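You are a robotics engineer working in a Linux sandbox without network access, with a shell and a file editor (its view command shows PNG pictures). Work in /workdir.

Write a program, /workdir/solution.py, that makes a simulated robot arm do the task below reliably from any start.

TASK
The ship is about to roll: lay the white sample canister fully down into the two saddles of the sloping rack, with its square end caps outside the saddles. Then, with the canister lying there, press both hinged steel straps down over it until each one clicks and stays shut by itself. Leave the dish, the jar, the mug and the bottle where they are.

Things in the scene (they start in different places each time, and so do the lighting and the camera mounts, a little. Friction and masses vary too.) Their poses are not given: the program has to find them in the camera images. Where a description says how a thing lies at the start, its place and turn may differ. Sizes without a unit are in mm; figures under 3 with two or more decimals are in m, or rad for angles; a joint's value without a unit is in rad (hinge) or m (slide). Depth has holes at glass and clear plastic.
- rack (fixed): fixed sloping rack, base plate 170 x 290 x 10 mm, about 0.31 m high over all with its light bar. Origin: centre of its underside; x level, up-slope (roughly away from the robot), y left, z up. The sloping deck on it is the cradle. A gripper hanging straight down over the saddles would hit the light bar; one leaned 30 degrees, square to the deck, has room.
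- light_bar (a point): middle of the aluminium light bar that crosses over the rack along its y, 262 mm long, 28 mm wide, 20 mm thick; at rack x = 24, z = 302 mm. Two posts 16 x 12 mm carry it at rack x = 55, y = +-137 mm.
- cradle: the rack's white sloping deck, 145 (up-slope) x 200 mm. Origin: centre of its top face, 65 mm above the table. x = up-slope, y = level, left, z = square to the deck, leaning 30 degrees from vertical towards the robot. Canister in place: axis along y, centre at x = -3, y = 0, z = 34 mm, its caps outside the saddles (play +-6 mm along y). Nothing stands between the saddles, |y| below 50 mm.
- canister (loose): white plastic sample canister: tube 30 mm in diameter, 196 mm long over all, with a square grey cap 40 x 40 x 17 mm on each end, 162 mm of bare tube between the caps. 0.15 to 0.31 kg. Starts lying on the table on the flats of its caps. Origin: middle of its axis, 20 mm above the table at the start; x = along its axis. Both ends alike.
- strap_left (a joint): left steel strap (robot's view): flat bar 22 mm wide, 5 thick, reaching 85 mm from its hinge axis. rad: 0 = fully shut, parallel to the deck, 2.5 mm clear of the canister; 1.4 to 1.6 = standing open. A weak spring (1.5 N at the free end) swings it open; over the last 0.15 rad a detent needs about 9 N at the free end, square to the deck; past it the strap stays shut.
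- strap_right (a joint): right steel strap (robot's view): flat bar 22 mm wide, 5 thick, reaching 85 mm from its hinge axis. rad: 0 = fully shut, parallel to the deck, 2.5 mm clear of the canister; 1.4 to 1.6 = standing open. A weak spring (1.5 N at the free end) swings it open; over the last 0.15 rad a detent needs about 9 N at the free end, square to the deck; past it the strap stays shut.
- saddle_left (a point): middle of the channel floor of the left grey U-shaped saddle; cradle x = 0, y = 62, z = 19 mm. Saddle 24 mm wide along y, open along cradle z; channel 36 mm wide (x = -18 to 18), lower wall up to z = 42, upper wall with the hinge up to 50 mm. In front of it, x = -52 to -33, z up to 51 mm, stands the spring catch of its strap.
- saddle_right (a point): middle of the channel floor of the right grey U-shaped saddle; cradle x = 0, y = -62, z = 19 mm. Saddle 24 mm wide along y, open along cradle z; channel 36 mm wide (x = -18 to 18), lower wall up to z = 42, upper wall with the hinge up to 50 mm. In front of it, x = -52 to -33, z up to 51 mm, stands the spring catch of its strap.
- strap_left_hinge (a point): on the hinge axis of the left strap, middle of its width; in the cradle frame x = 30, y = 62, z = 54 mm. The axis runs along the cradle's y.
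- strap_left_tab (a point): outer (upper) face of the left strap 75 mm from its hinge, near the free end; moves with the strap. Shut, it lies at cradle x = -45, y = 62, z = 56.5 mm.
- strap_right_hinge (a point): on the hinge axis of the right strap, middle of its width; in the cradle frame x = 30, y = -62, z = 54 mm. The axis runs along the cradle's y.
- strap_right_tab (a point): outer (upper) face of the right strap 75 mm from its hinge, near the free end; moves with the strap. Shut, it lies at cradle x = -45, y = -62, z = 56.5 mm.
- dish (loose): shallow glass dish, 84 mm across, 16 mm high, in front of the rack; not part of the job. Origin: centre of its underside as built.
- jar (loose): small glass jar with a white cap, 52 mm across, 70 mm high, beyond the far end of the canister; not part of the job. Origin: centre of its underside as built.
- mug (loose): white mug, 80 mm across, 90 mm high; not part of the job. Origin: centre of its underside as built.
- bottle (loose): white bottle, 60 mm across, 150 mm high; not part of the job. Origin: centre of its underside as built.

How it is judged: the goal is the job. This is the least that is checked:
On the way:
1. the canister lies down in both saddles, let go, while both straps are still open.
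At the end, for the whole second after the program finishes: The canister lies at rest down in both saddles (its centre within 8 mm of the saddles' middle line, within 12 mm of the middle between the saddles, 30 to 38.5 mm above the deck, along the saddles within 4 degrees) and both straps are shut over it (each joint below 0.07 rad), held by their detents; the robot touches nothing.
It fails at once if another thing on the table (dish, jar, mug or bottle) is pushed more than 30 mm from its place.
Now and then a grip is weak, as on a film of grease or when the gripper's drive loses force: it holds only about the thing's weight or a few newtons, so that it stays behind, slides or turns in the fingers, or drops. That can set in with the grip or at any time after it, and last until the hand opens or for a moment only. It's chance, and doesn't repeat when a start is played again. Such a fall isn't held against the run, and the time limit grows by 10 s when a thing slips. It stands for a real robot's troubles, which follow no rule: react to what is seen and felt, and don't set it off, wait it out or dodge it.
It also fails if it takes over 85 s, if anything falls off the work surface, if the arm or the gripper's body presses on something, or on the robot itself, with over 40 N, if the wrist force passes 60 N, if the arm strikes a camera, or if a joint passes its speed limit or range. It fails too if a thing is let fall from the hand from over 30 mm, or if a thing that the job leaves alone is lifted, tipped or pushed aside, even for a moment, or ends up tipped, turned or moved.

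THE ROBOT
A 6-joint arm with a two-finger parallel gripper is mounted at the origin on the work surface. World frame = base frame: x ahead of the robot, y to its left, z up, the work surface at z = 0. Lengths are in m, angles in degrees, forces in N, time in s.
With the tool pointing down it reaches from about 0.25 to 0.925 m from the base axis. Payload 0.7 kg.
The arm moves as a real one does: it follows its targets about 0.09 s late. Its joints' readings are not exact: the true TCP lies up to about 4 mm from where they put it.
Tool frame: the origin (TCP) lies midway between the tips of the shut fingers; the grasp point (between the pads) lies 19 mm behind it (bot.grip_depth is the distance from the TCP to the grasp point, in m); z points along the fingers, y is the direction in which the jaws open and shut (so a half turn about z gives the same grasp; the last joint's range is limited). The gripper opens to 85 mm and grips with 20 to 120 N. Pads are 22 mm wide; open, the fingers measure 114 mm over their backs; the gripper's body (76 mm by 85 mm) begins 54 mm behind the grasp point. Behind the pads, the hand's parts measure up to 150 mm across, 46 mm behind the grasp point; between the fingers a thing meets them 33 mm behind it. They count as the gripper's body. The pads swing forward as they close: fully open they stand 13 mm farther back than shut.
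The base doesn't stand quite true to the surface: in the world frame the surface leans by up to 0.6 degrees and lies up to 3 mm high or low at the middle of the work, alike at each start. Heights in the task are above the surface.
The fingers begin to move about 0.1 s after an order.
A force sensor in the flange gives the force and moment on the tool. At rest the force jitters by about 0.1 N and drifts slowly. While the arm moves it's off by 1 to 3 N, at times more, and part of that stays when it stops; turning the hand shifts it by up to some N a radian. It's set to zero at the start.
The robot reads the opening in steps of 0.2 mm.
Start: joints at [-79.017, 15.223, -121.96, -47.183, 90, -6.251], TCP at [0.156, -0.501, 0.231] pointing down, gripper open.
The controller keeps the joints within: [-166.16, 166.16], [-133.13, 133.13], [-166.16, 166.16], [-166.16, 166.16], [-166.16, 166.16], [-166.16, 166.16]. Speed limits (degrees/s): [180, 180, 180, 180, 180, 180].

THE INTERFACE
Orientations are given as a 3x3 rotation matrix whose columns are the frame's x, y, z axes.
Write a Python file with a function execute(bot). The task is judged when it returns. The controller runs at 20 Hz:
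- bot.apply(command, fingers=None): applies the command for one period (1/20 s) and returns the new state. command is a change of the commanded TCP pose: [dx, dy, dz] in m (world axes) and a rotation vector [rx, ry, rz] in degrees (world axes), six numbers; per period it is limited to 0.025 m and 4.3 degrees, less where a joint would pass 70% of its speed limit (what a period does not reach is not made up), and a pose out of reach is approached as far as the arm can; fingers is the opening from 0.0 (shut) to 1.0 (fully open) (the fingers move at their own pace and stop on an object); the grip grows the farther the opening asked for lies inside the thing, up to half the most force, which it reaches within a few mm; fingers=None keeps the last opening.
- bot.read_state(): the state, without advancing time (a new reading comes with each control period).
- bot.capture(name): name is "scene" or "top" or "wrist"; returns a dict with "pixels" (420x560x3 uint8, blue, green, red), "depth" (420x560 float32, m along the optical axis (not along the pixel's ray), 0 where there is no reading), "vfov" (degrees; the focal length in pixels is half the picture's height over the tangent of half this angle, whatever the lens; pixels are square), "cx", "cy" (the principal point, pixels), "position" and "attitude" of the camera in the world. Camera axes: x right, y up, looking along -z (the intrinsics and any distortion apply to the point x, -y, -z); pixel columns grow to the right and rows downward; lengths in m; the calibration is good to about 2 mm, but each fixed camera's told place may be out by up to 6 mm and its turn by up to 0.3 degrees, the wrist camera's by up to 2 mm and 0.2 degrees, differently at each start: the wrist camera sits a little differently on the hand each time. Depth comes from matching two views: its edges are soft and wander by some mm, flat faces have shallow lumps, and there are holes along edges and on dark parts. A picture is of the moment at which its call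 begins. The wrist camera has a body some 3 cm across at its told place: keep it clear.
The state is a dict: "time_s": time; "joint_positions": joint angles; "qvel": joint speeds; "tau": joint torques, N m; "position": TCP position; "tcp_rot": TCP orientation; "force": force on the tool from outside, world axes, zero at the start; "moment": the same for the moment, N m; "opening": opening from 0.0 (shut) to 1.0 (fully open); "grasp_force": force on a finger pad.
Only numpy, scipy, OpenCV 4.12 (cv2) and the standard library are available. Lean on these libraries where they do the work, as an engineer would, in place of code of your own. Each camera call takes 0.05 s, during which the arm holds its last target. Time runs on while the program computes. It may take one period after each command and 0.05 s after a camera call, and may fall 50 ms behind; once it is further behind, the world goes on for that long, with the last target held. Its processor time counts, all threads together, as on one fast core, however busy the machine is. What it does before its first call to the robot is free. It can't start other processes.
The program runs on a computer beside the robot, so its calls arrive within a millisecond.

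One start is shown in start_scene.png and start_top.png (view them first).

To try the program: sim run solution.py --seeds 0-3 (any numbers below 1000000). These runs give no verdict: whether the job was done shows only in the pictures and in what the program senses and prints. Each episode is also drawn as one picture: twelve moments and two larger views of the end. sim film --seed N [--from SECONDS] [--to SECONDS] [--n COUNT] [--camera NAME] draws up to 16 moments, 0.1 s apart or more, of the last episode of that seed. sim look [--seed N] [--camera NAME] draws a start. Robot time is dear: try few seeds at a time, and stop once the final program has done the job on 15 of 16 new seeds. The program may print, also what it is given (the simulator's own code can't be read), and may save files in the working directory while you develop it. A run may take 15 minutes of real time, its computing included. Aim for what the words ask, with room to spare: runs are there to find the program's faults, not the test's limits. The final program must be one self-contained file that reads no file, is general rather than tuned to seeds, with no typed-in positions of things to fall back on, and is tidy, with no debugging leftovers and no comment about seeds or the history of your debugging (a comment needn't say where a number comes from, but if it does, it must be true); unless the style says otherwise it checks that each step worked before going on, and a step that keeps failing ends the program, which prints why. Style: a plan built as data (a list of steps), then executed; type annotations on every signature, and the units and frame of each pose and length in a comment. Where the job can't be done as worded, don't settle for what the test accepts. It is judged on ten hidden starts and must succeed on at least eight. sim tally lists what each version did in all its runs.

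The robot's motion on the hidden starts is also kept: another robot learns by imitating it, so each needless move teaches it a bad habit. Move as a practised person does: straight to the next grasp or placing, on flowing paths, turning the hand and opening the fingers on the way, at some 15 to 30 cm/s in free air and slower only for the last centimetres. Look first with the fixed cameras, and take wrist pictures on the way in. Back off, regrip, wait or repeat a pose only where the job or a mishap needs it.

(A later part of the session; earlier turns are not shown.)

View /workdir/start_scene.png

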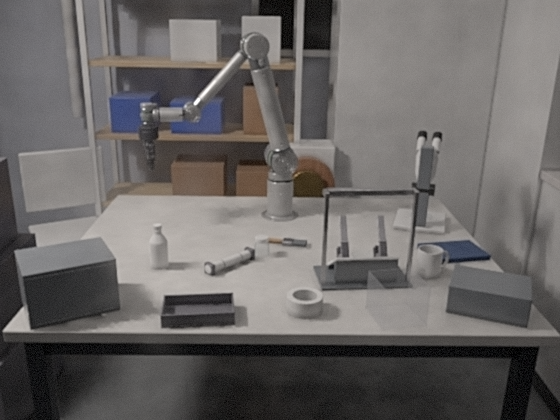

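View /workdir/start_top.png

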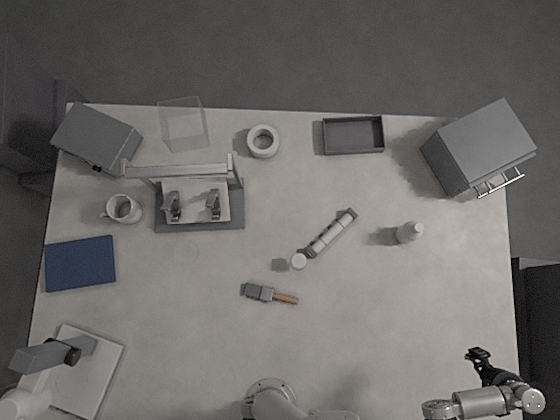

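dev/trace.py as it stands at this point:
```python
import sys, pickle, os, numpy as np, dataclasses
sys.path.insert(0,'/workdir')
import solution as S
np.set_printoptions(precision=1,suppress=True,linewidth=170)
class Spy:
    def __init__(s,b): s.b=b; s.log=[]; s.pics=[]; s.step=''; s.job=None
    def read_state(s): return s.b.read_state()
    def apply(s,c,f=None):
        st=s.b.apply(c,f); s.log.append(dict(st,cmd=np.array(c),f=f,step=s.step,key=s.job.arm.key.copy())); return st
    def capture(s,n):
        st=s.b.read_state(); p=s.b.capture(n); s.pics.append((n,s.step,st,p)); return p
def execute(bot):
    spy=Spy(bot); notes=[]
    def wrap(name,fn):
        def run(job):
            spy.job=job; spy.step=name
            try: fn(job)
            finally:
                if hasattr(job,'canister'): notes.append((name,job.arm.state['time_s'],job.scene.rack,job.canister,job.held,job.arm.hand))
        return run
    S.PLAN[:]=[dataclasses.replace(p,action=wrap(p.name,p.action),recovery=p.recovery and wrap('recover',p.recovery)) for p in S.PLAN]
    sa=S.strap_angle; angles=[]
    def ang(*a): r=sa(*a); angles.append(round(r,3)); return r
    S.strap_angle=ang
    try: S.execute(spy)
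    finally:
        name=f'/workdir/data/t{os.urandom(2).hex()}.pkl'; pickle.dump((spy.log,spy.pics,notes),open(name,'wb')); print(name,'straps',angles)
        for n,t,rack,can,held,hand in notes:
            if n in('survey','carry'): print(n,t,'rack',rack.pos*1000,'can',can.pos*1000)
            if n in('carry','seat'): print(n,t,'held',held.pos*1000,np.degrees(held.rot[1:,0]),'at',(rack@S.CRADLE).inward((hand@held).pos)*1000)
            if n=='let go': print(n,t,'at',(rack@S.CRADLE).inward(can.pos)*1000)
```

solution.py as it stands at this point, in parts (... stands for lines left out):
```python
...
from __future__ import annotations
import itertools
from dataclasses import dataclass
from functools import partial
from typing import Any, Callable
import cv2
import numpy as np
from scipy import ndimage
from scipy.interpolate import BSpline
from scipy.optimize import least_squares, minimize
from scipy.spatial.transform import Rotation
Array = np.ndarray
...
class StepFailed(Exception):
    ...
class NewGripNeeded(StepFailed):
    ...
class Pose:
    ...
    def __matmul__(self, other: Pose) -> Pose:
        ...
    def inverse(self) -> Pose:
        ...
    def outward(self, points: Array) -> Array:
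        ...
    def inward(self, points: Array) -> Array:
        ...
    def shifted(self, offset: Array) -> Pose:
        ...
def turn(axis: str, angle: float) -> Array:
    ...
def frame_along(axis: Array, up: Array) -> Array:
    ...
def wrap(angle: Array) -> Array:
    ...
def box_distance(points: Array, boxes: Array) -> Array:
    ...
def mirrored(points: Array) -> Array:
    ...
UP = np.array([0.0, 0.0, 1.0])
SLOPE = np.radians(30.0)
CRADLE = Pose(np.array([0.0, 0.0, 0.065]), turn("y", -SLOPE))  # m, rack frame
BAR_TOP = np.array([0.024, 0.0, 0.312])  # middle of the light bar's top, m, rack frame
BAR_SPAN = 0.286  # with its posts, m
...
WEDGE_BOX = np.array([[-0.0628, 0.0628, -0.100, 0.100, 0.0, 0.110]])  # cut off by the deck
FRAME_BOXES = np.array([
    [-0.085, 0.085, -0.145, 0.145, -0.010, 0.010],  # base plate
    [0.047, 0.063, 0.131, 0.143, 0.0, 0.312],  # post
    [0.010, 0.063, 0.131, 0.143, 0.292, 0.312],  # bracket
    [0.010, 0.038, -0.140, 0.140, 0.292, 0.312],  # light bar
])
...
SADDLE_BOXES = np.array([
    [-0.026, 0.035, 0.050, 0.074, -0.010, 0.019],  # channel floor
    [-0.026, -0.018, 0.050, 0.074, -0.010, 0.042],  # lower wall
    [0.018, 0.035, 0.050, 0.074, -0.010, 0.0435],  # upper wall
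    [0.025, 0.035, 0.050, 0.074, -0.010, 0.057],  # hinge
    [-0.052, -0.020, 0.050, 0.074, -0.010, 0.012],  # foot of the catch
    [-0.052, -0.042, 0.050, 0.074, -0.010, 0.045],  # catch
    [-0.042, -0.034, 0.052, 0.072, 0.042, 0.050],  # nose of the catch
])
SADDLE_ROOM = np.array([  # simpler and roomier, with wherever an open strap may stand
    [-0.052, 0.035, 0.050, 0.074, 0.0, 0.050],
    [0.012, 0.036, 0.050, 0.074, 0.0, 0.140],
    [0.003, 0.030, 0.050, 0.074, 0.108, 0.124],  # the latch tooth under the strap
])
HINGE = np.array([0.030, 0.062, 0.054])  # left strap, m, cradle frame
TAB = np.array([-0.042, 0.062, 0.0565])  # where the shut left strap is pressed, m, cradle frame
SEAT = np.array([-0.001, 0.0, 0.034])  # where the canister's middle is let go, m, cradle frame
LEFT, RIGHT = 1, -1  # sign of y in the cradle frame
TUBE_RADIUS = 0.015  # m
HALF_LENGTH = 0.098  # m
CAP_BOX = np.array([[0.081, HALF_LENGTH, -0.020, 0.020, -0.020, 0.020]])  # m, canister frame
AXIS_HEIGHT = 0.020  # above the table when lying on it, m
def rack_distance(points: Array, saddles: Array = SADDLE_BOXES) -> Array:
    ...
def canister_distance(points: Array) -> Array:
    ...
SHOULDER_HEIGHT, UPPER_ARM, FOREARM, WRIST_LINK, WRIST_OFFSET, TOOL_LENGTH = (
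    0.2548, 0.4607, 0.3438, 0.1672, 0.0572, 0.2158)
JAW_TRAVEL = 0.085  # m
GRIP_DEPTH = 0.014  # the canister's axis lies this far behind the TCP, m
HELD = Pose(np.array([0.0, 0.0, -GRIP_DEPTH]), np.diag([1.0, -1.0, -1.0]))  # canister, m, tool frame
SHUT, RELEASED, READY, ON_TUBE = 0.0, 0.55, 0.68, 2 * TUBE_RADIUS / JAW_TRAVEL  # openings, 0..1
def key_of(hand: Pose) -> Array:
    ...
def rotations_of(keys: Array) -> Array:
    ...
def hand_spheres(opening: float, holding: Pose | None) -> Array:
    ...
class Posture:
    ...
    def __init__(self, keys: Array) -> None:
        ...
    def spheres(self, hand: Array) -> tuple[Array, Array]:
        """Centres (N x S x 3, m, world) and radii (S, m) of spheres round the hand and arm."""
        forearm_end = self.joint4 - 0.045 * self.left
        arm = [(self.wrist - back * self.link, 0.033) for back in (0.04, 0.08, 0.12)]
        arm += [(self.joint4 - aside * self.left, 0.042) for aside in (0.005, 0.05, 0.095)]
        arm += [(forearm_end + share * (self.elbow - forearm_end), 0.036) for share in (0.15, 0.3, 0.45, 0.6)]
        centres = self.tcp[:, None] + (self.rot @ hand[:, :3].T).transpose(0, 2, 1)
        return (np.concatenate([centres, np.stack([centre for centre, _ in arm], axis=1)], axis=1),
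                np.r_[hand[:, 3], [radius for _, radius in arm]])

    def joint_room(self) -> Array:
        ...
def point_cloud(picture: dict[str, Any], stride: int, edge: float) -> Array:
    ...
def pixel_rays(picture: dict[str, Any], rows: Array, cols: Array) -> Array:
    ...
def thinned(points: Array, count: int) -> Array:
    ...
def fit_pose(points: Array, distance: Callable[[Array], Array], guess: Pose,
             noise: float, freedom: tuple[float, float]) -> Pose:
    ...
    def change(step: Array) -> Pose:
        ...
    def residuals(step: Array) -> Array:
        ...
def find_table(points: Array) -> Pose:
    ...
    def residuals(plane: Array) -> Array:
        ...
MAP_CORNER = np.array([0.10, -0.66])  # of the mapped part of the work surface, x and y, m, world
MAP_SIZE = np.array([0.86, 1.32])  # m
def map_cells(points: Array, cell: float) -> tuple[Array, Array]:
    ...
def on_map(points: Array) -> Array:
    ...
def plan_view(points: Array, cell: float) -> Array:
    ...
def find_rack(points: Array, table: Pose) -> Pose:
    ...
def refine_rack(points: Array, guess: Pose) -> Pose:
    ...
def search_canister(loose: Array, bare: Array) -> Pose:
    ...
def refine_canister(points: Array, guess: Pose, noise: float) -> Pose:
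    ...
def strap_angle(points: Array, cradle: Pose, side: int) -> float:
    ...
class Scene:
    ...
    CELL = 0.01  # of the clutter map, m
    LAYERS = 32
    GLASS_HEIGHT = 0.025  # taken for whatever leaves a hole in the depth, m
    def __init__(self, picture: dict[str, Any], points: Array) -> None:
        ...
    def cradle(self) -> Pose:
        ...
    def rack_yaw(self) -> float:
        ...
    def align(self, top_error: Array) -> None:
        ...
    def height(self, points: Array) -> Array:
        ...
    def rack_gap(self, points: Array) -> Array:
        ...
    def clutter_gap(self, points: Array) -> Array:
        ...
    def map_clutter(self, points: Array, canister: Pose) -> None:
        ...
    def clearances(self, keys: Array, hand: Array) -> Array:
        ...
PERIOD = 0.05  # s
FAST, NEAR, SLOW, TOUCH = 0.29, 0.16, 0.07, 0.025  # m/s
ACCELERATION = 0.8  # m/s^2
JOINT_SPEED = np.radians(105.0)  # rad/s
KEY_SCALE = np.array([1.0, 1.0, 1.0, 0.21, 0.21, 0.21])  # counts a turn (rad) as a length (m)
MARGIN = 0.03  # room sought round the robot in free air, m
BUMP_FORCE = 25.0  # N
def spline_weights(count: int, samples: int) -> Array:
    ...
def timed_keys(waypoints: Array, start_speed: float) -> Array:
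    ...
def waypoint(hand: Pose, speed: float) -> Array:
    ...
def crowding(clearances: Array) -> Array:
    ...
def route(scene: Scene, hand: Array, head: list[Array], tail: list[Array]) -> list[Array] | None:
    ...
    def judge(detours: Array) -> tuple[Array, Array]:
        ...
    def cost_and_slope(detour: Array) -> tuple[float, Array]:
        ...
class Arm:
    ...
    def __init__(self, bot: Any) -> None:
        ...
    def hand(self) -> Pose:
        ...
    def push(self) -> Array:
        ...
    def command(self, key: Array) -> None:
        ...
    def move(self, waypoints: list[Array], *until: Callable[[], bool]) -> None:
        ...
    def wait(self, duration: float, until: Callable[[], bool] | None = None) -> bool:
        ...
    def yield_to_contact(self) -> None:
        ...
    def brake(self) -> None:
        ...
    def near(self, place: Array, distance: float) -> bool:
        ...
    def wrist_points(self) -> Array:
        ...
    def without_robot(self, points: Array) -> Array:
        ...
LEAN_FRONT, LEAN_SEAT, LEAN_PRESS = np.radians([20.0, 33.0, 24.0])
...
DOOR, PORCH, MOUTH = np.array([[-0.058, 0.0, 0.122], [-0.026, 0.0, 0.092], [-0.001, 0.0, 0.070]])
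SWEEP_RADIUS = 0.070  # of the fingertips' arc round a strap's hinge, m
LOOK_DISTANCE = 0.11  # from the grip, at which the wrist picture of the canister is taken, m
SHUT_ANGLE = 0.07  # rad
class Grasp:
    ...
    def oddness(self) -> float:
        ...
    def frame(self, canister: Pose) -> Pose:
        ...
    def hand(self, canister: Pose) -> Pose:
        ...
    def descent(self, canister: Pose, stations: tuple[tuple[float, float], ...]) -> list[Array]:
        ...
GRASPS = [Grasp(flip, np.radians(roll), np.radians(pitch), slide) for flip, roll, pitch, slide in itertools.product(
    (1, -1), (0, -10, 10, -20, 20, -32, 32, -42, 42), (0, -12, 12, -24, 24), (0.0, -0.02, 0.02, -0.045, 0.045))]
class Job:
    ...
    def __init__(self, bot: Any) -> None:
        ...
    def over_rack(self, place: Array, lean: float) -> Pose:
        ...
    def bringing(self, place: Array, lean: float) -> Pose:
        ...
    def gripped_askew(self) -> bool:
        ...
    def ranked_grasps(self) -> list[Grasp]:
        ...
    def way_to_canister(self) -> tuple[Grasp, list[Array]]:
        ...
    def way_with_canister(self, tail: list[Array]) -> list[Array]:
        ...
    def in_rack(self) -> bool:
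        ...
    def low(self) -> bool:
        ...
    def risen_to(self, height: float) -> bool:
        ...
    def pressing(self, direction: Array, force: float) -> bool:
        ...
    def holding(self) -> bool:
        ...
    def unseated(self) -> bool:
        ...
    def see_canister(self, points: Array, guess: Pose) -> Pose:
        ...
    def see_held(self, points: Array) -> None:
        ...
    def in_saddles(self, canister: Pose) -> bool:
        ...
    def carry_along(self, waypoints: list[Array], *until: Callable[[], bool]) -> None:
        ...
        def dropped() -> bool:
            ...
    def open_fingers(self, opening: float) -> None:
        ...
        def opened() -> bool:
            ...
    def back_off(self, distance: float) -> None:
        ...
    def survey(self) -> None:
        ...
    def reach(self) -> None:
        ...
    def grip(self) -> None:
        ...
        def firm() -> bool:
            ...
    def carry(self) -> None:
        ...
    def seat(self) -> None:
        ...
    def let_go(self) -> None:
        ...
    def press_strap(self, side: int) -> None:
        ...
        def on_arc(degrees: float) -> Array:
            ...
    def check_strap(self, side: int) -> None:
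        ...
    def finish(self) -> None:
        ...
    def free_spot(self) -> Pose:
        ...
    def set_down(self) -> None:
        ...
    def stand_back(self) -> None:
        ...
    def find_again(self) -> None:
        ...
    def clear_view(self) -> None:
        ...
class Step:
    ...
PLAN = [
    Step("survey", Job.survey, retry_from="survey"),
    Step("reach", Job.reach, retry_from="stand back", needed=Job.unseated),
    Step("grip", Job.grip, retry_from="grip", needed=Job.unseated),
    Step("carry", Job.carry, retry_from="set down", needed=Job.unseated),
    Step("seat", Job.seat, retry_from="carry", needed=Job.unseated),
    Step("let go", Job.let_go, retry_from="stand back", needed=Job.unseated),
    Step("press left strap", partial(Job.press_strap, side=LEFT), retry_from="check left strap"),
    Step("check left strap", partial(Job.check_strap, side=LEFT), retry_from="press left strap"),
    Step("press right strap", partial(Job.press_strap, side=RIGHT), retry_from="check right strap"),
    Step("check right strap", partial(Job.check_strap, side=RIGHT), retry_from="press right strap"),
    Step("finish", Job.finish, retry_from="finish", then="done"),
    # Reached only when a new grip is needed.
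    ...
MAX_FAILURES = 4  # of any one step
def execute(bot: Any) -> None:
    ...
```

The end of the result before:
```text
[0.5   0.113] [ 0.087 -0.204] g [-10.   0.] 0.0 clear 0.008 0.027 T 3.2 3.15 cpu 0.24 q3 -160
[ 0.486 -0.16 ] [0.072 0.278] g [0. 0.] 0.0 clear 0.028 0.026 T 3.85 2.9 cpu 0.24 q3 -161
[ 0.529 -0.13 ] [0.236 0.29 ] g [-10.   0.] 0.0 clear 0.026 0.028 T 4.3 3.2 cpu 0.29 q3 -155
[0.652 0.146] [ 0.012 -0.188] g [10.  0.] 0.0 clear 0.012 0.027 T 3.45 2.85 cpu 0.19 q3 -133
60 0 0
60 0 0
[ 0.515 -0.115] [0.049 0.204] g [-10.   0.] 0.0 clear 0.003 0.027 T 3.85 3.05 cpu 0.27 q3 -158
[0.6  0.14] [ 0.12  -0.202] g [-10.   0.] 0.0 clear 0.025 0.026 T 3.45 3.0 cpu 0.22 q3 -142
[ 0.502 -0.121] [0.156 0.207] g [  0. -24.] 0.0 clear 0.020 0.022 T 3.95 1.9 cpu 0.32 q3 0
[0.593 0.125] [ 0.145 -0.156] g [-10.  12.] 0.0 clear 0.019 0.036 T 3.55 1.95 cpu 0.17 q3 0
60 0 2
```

```bash
cd /workdir; sed -i 's/self.link, 0.033)/self.link, 0.037)/; s/self.left, 0.042)/self.left, 0.047)/; s/forearm_end), 0.036)/forearm_end), 0.040)/' solution.py
python3 - <<'E'
s=open('/workdir/dev/trace.py').read()
s=s.replace("        st=s.b.apply(c,f);","""        if FAULT and s.step==FAULT[0]:
            s.n+=1
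        if FAULT and s.n>=FAULT[1] and s.m<FAULT[2]: s.m+=1; f=FAULT[3]
        st=s.b.apply(c,f);""").replace("s.job=None","s.job=None; s.n=0; s.m=0").replace("class Spy","FAULT=None\nclass Spy")
s=s.replace(",recovery=p.recovery and wrap('recover',p.recovery)","").replace("if n=='let go'","if n in('let go','find again')").replace("print(n,t,'at',(rack@S.CRADLE).inward(can.pos)*1000)","print(n,t,'at',(rack@S.CRADLE).inward(can.pos)*1000,'z',round(can.pos[2]*1000),can.rot[:,0]*100)")
open('/workdir/dev/trace.py','w').write(s)
for n,f in dict(a=('carry',1,8,.45),b=('carry',42,5,.45),c=('seat',3,5,.45),d=('seat',14,5,.45)).items():
    open(f'/workdir/dev/f{n}.py','w').write(s.replace('FAULT=None',f'FAULT={f}'))
E
sim run dev/fa.py --seeds 5; sim run dev/fb.py --seeds 6; sim run dev/fc.py --seeds 7; sim run dev/fd.py --seeds 22
```

```text
seed 5: ran (20.97 s, 0.62 s of it while the program computed)
  peaks (forces smoothed over 0.04 s; joint_speed as a share of its limit): {'wrist_N': 25.23, 'joint_speed': 0.24}
  printed:
    5.5 s: 'carry' failed: the canister slipped out of the fingers
    18.6 s: 'check right strap' failed: the hand bumped into something
    19.7 s: the canister is seated and both straps are shut.
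    /workdir/data/t1be7.pkl straps [-0.012, -0.005]
    survey 0.0 rack [ 633.3 -269.8   -6.1] can [554.2 231.1  14.7]
    carry 5.4 rack [ 630.3 -268.7   -1.1] can [551.2 232.2  19.7]
    carry 5.4 held [ -0.   0. -14.] [-0. -0.] at [-100.9  482.4  100. ]
    find again 6.55 at [-137.9  489.    28.2] z 20 [-78.6  61.9   1.2]
    carry 11.4167 rack [ 634.2 -264.2   -0.4] can [550.9 231.4  19.6]
    carry 11.4167 held [  0.8   0.7 -14.3] [ 0.1 -0.1] at [-65.   18.4 116.8]
    seat 12.7667 held [ -0.9   0.7 -14.4] [ 0.  -0.3] at [ 0.3  1.2 33.9]
    let go 13.4667 at [-3.2  0.1 33.8] z 93 [10.1 99.5 -0. ]
seed 5 drawn, picture: /workdir/pics/film_15_5.png
1 run
seed 6: stopped at 21.72 s: the force at the wrist passed 60 N (21.72 s, 1.52 s of it while the program computed)
  peaks (forces smoothed over 0.04 s; joint_speed as a share of its limit): {'wrist_N': 67.08, 'joint_speed': 0.46}
  printed:
    6.5 s: 'carry' failed: the canister is not where it was expected
    6.6 s: 'set down' failed: the canister slipped out of the fingers
    10.3 s: 'carry' failed: the grip is too far askew for the rack
    13.5 s: 'stand back' failed: the hand bumped into something
    16.4 s: 'reach' failed: the canister's shape does not fit the picture
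    19.1 s: 'reach' failed: the hand bumped into something
    /workdir/data/tab86.pkl straps []
    survey 0.0 rack [490.7 186.2  -0.6] can [ 559.1 -114.5   20.5]
    carry 6.3167 rack [489.4 194.6   1.2] can [ 557.7 -106.    22.3]
    carry 6.3167 held [  0.   0. -14.] [-0.  0.] at [-56.5 -16.4 123.2]
    find again 7.5917 at [-127.5   -8.3   23.4] z 24 [ 5.9 99.8  0.8]
    carry 10.2833 rack [489.4 194.6   1.2] can [366.5 182.7  24.1]
    carry 10.2833 held [-41.1   0.  -32.3] [ -0.  -23.3] at [-126.3  -19.3   24.3]
    find again 14.3833 at [-217.6   70.6  113.1] z 58 [ 32.6  86.9 -37.3]
    find again 16.9833 at [-221.    86.1   80.4] z 28 [40.2 91.5 -4.2]
    find again 19.9083 at [-219.    89.2   80.3] z 28 [42.7 90.4 -3.6]
seed 6 drawn, picture: /workdir/pics/film_16_6.png
1 run
seed 7: ran (15.91 s, 0.56 s of it while the program computed)
  peaks (forces smoothed over 0.04 s; joint_speed as a share of its limit): {'wrist_N': 10.78, 'joint_speed': 0.23}
  printed:
    7.7 s: 'seat' failed: the canister's shape does not fit the picture
    7.8 s: 'carry' failed: the canister slipped out of the fingers
    14.6 s: the canister is seated and both straps are shut.
    /workdir/data/tcc55.pkl straps [-0.015, -0.006]
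    survey 0.0 rack [ 635.3 -270.4    1.7] can [597.2 126.1  22.2]
    carry 7.0583 rack [ 635.3 -263.     1.8] can [598.9 131.   21.4]
    carry 7.0583 held [  0.2  -0.3 -12.8] [-0.  -0.1] at [-55.1  16.9 111.2]
    seat 7.6583 held [  0.2  -0.3 -12.8] [-0.  -0.1] at [-7.2 -3.6 73.1]
    carry 7.7583 rack [ 635.3 -263.     1.8] can [598.9 131.   21.4]
    carry 7.7583 held [  0.2  -0.3 -12.8] [-0.  -0.1] at [-8.3 -3.6 73.8]
    find again 8.8583 at [-3.4 -3.5 34. ] z 95 [12.6 99.2 -0.1]
seed 7 drawn, picture: /workdir/pics/film_17_7.png
1 run
seed 22: ran (16.52 s, 0.42 s of it while the program computed)
  peaks (forces smoothed over 0.04 s; joint_speed as a share of its limit): {'wrist_N': 23.76, 'joint_speed': 0.31}
  printed:
    15.2 s: the canister is seated and both straps are shut.
    /workdir/data/tb6e2.pkl straps [-0.01, -0.012]
    survey 0.0 rack [ 613.6 -166.7    5. ] can [700.3  36.4  25.8]
    carry 7.7667 rack [ 615.6 -158.     0.4] can [696.9  43.4  18.4]
    carry 7.7667 held [  1.3   0.5 -13.6] [-0.1 -0.2] at [-63.9  15.2 113.6]
    seat 8.9667 held [  1.2   0.5 -10.2] [-0.  -0.4] at [-0.1 -0.3 33.9]
    let go 9.6667 at [-3.4  0.2 33.9] z 93 [-8.7 99.6 -0.1]
seed 22 drawn, picture: /workdir/pics/film_18_22.png
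1 run
```

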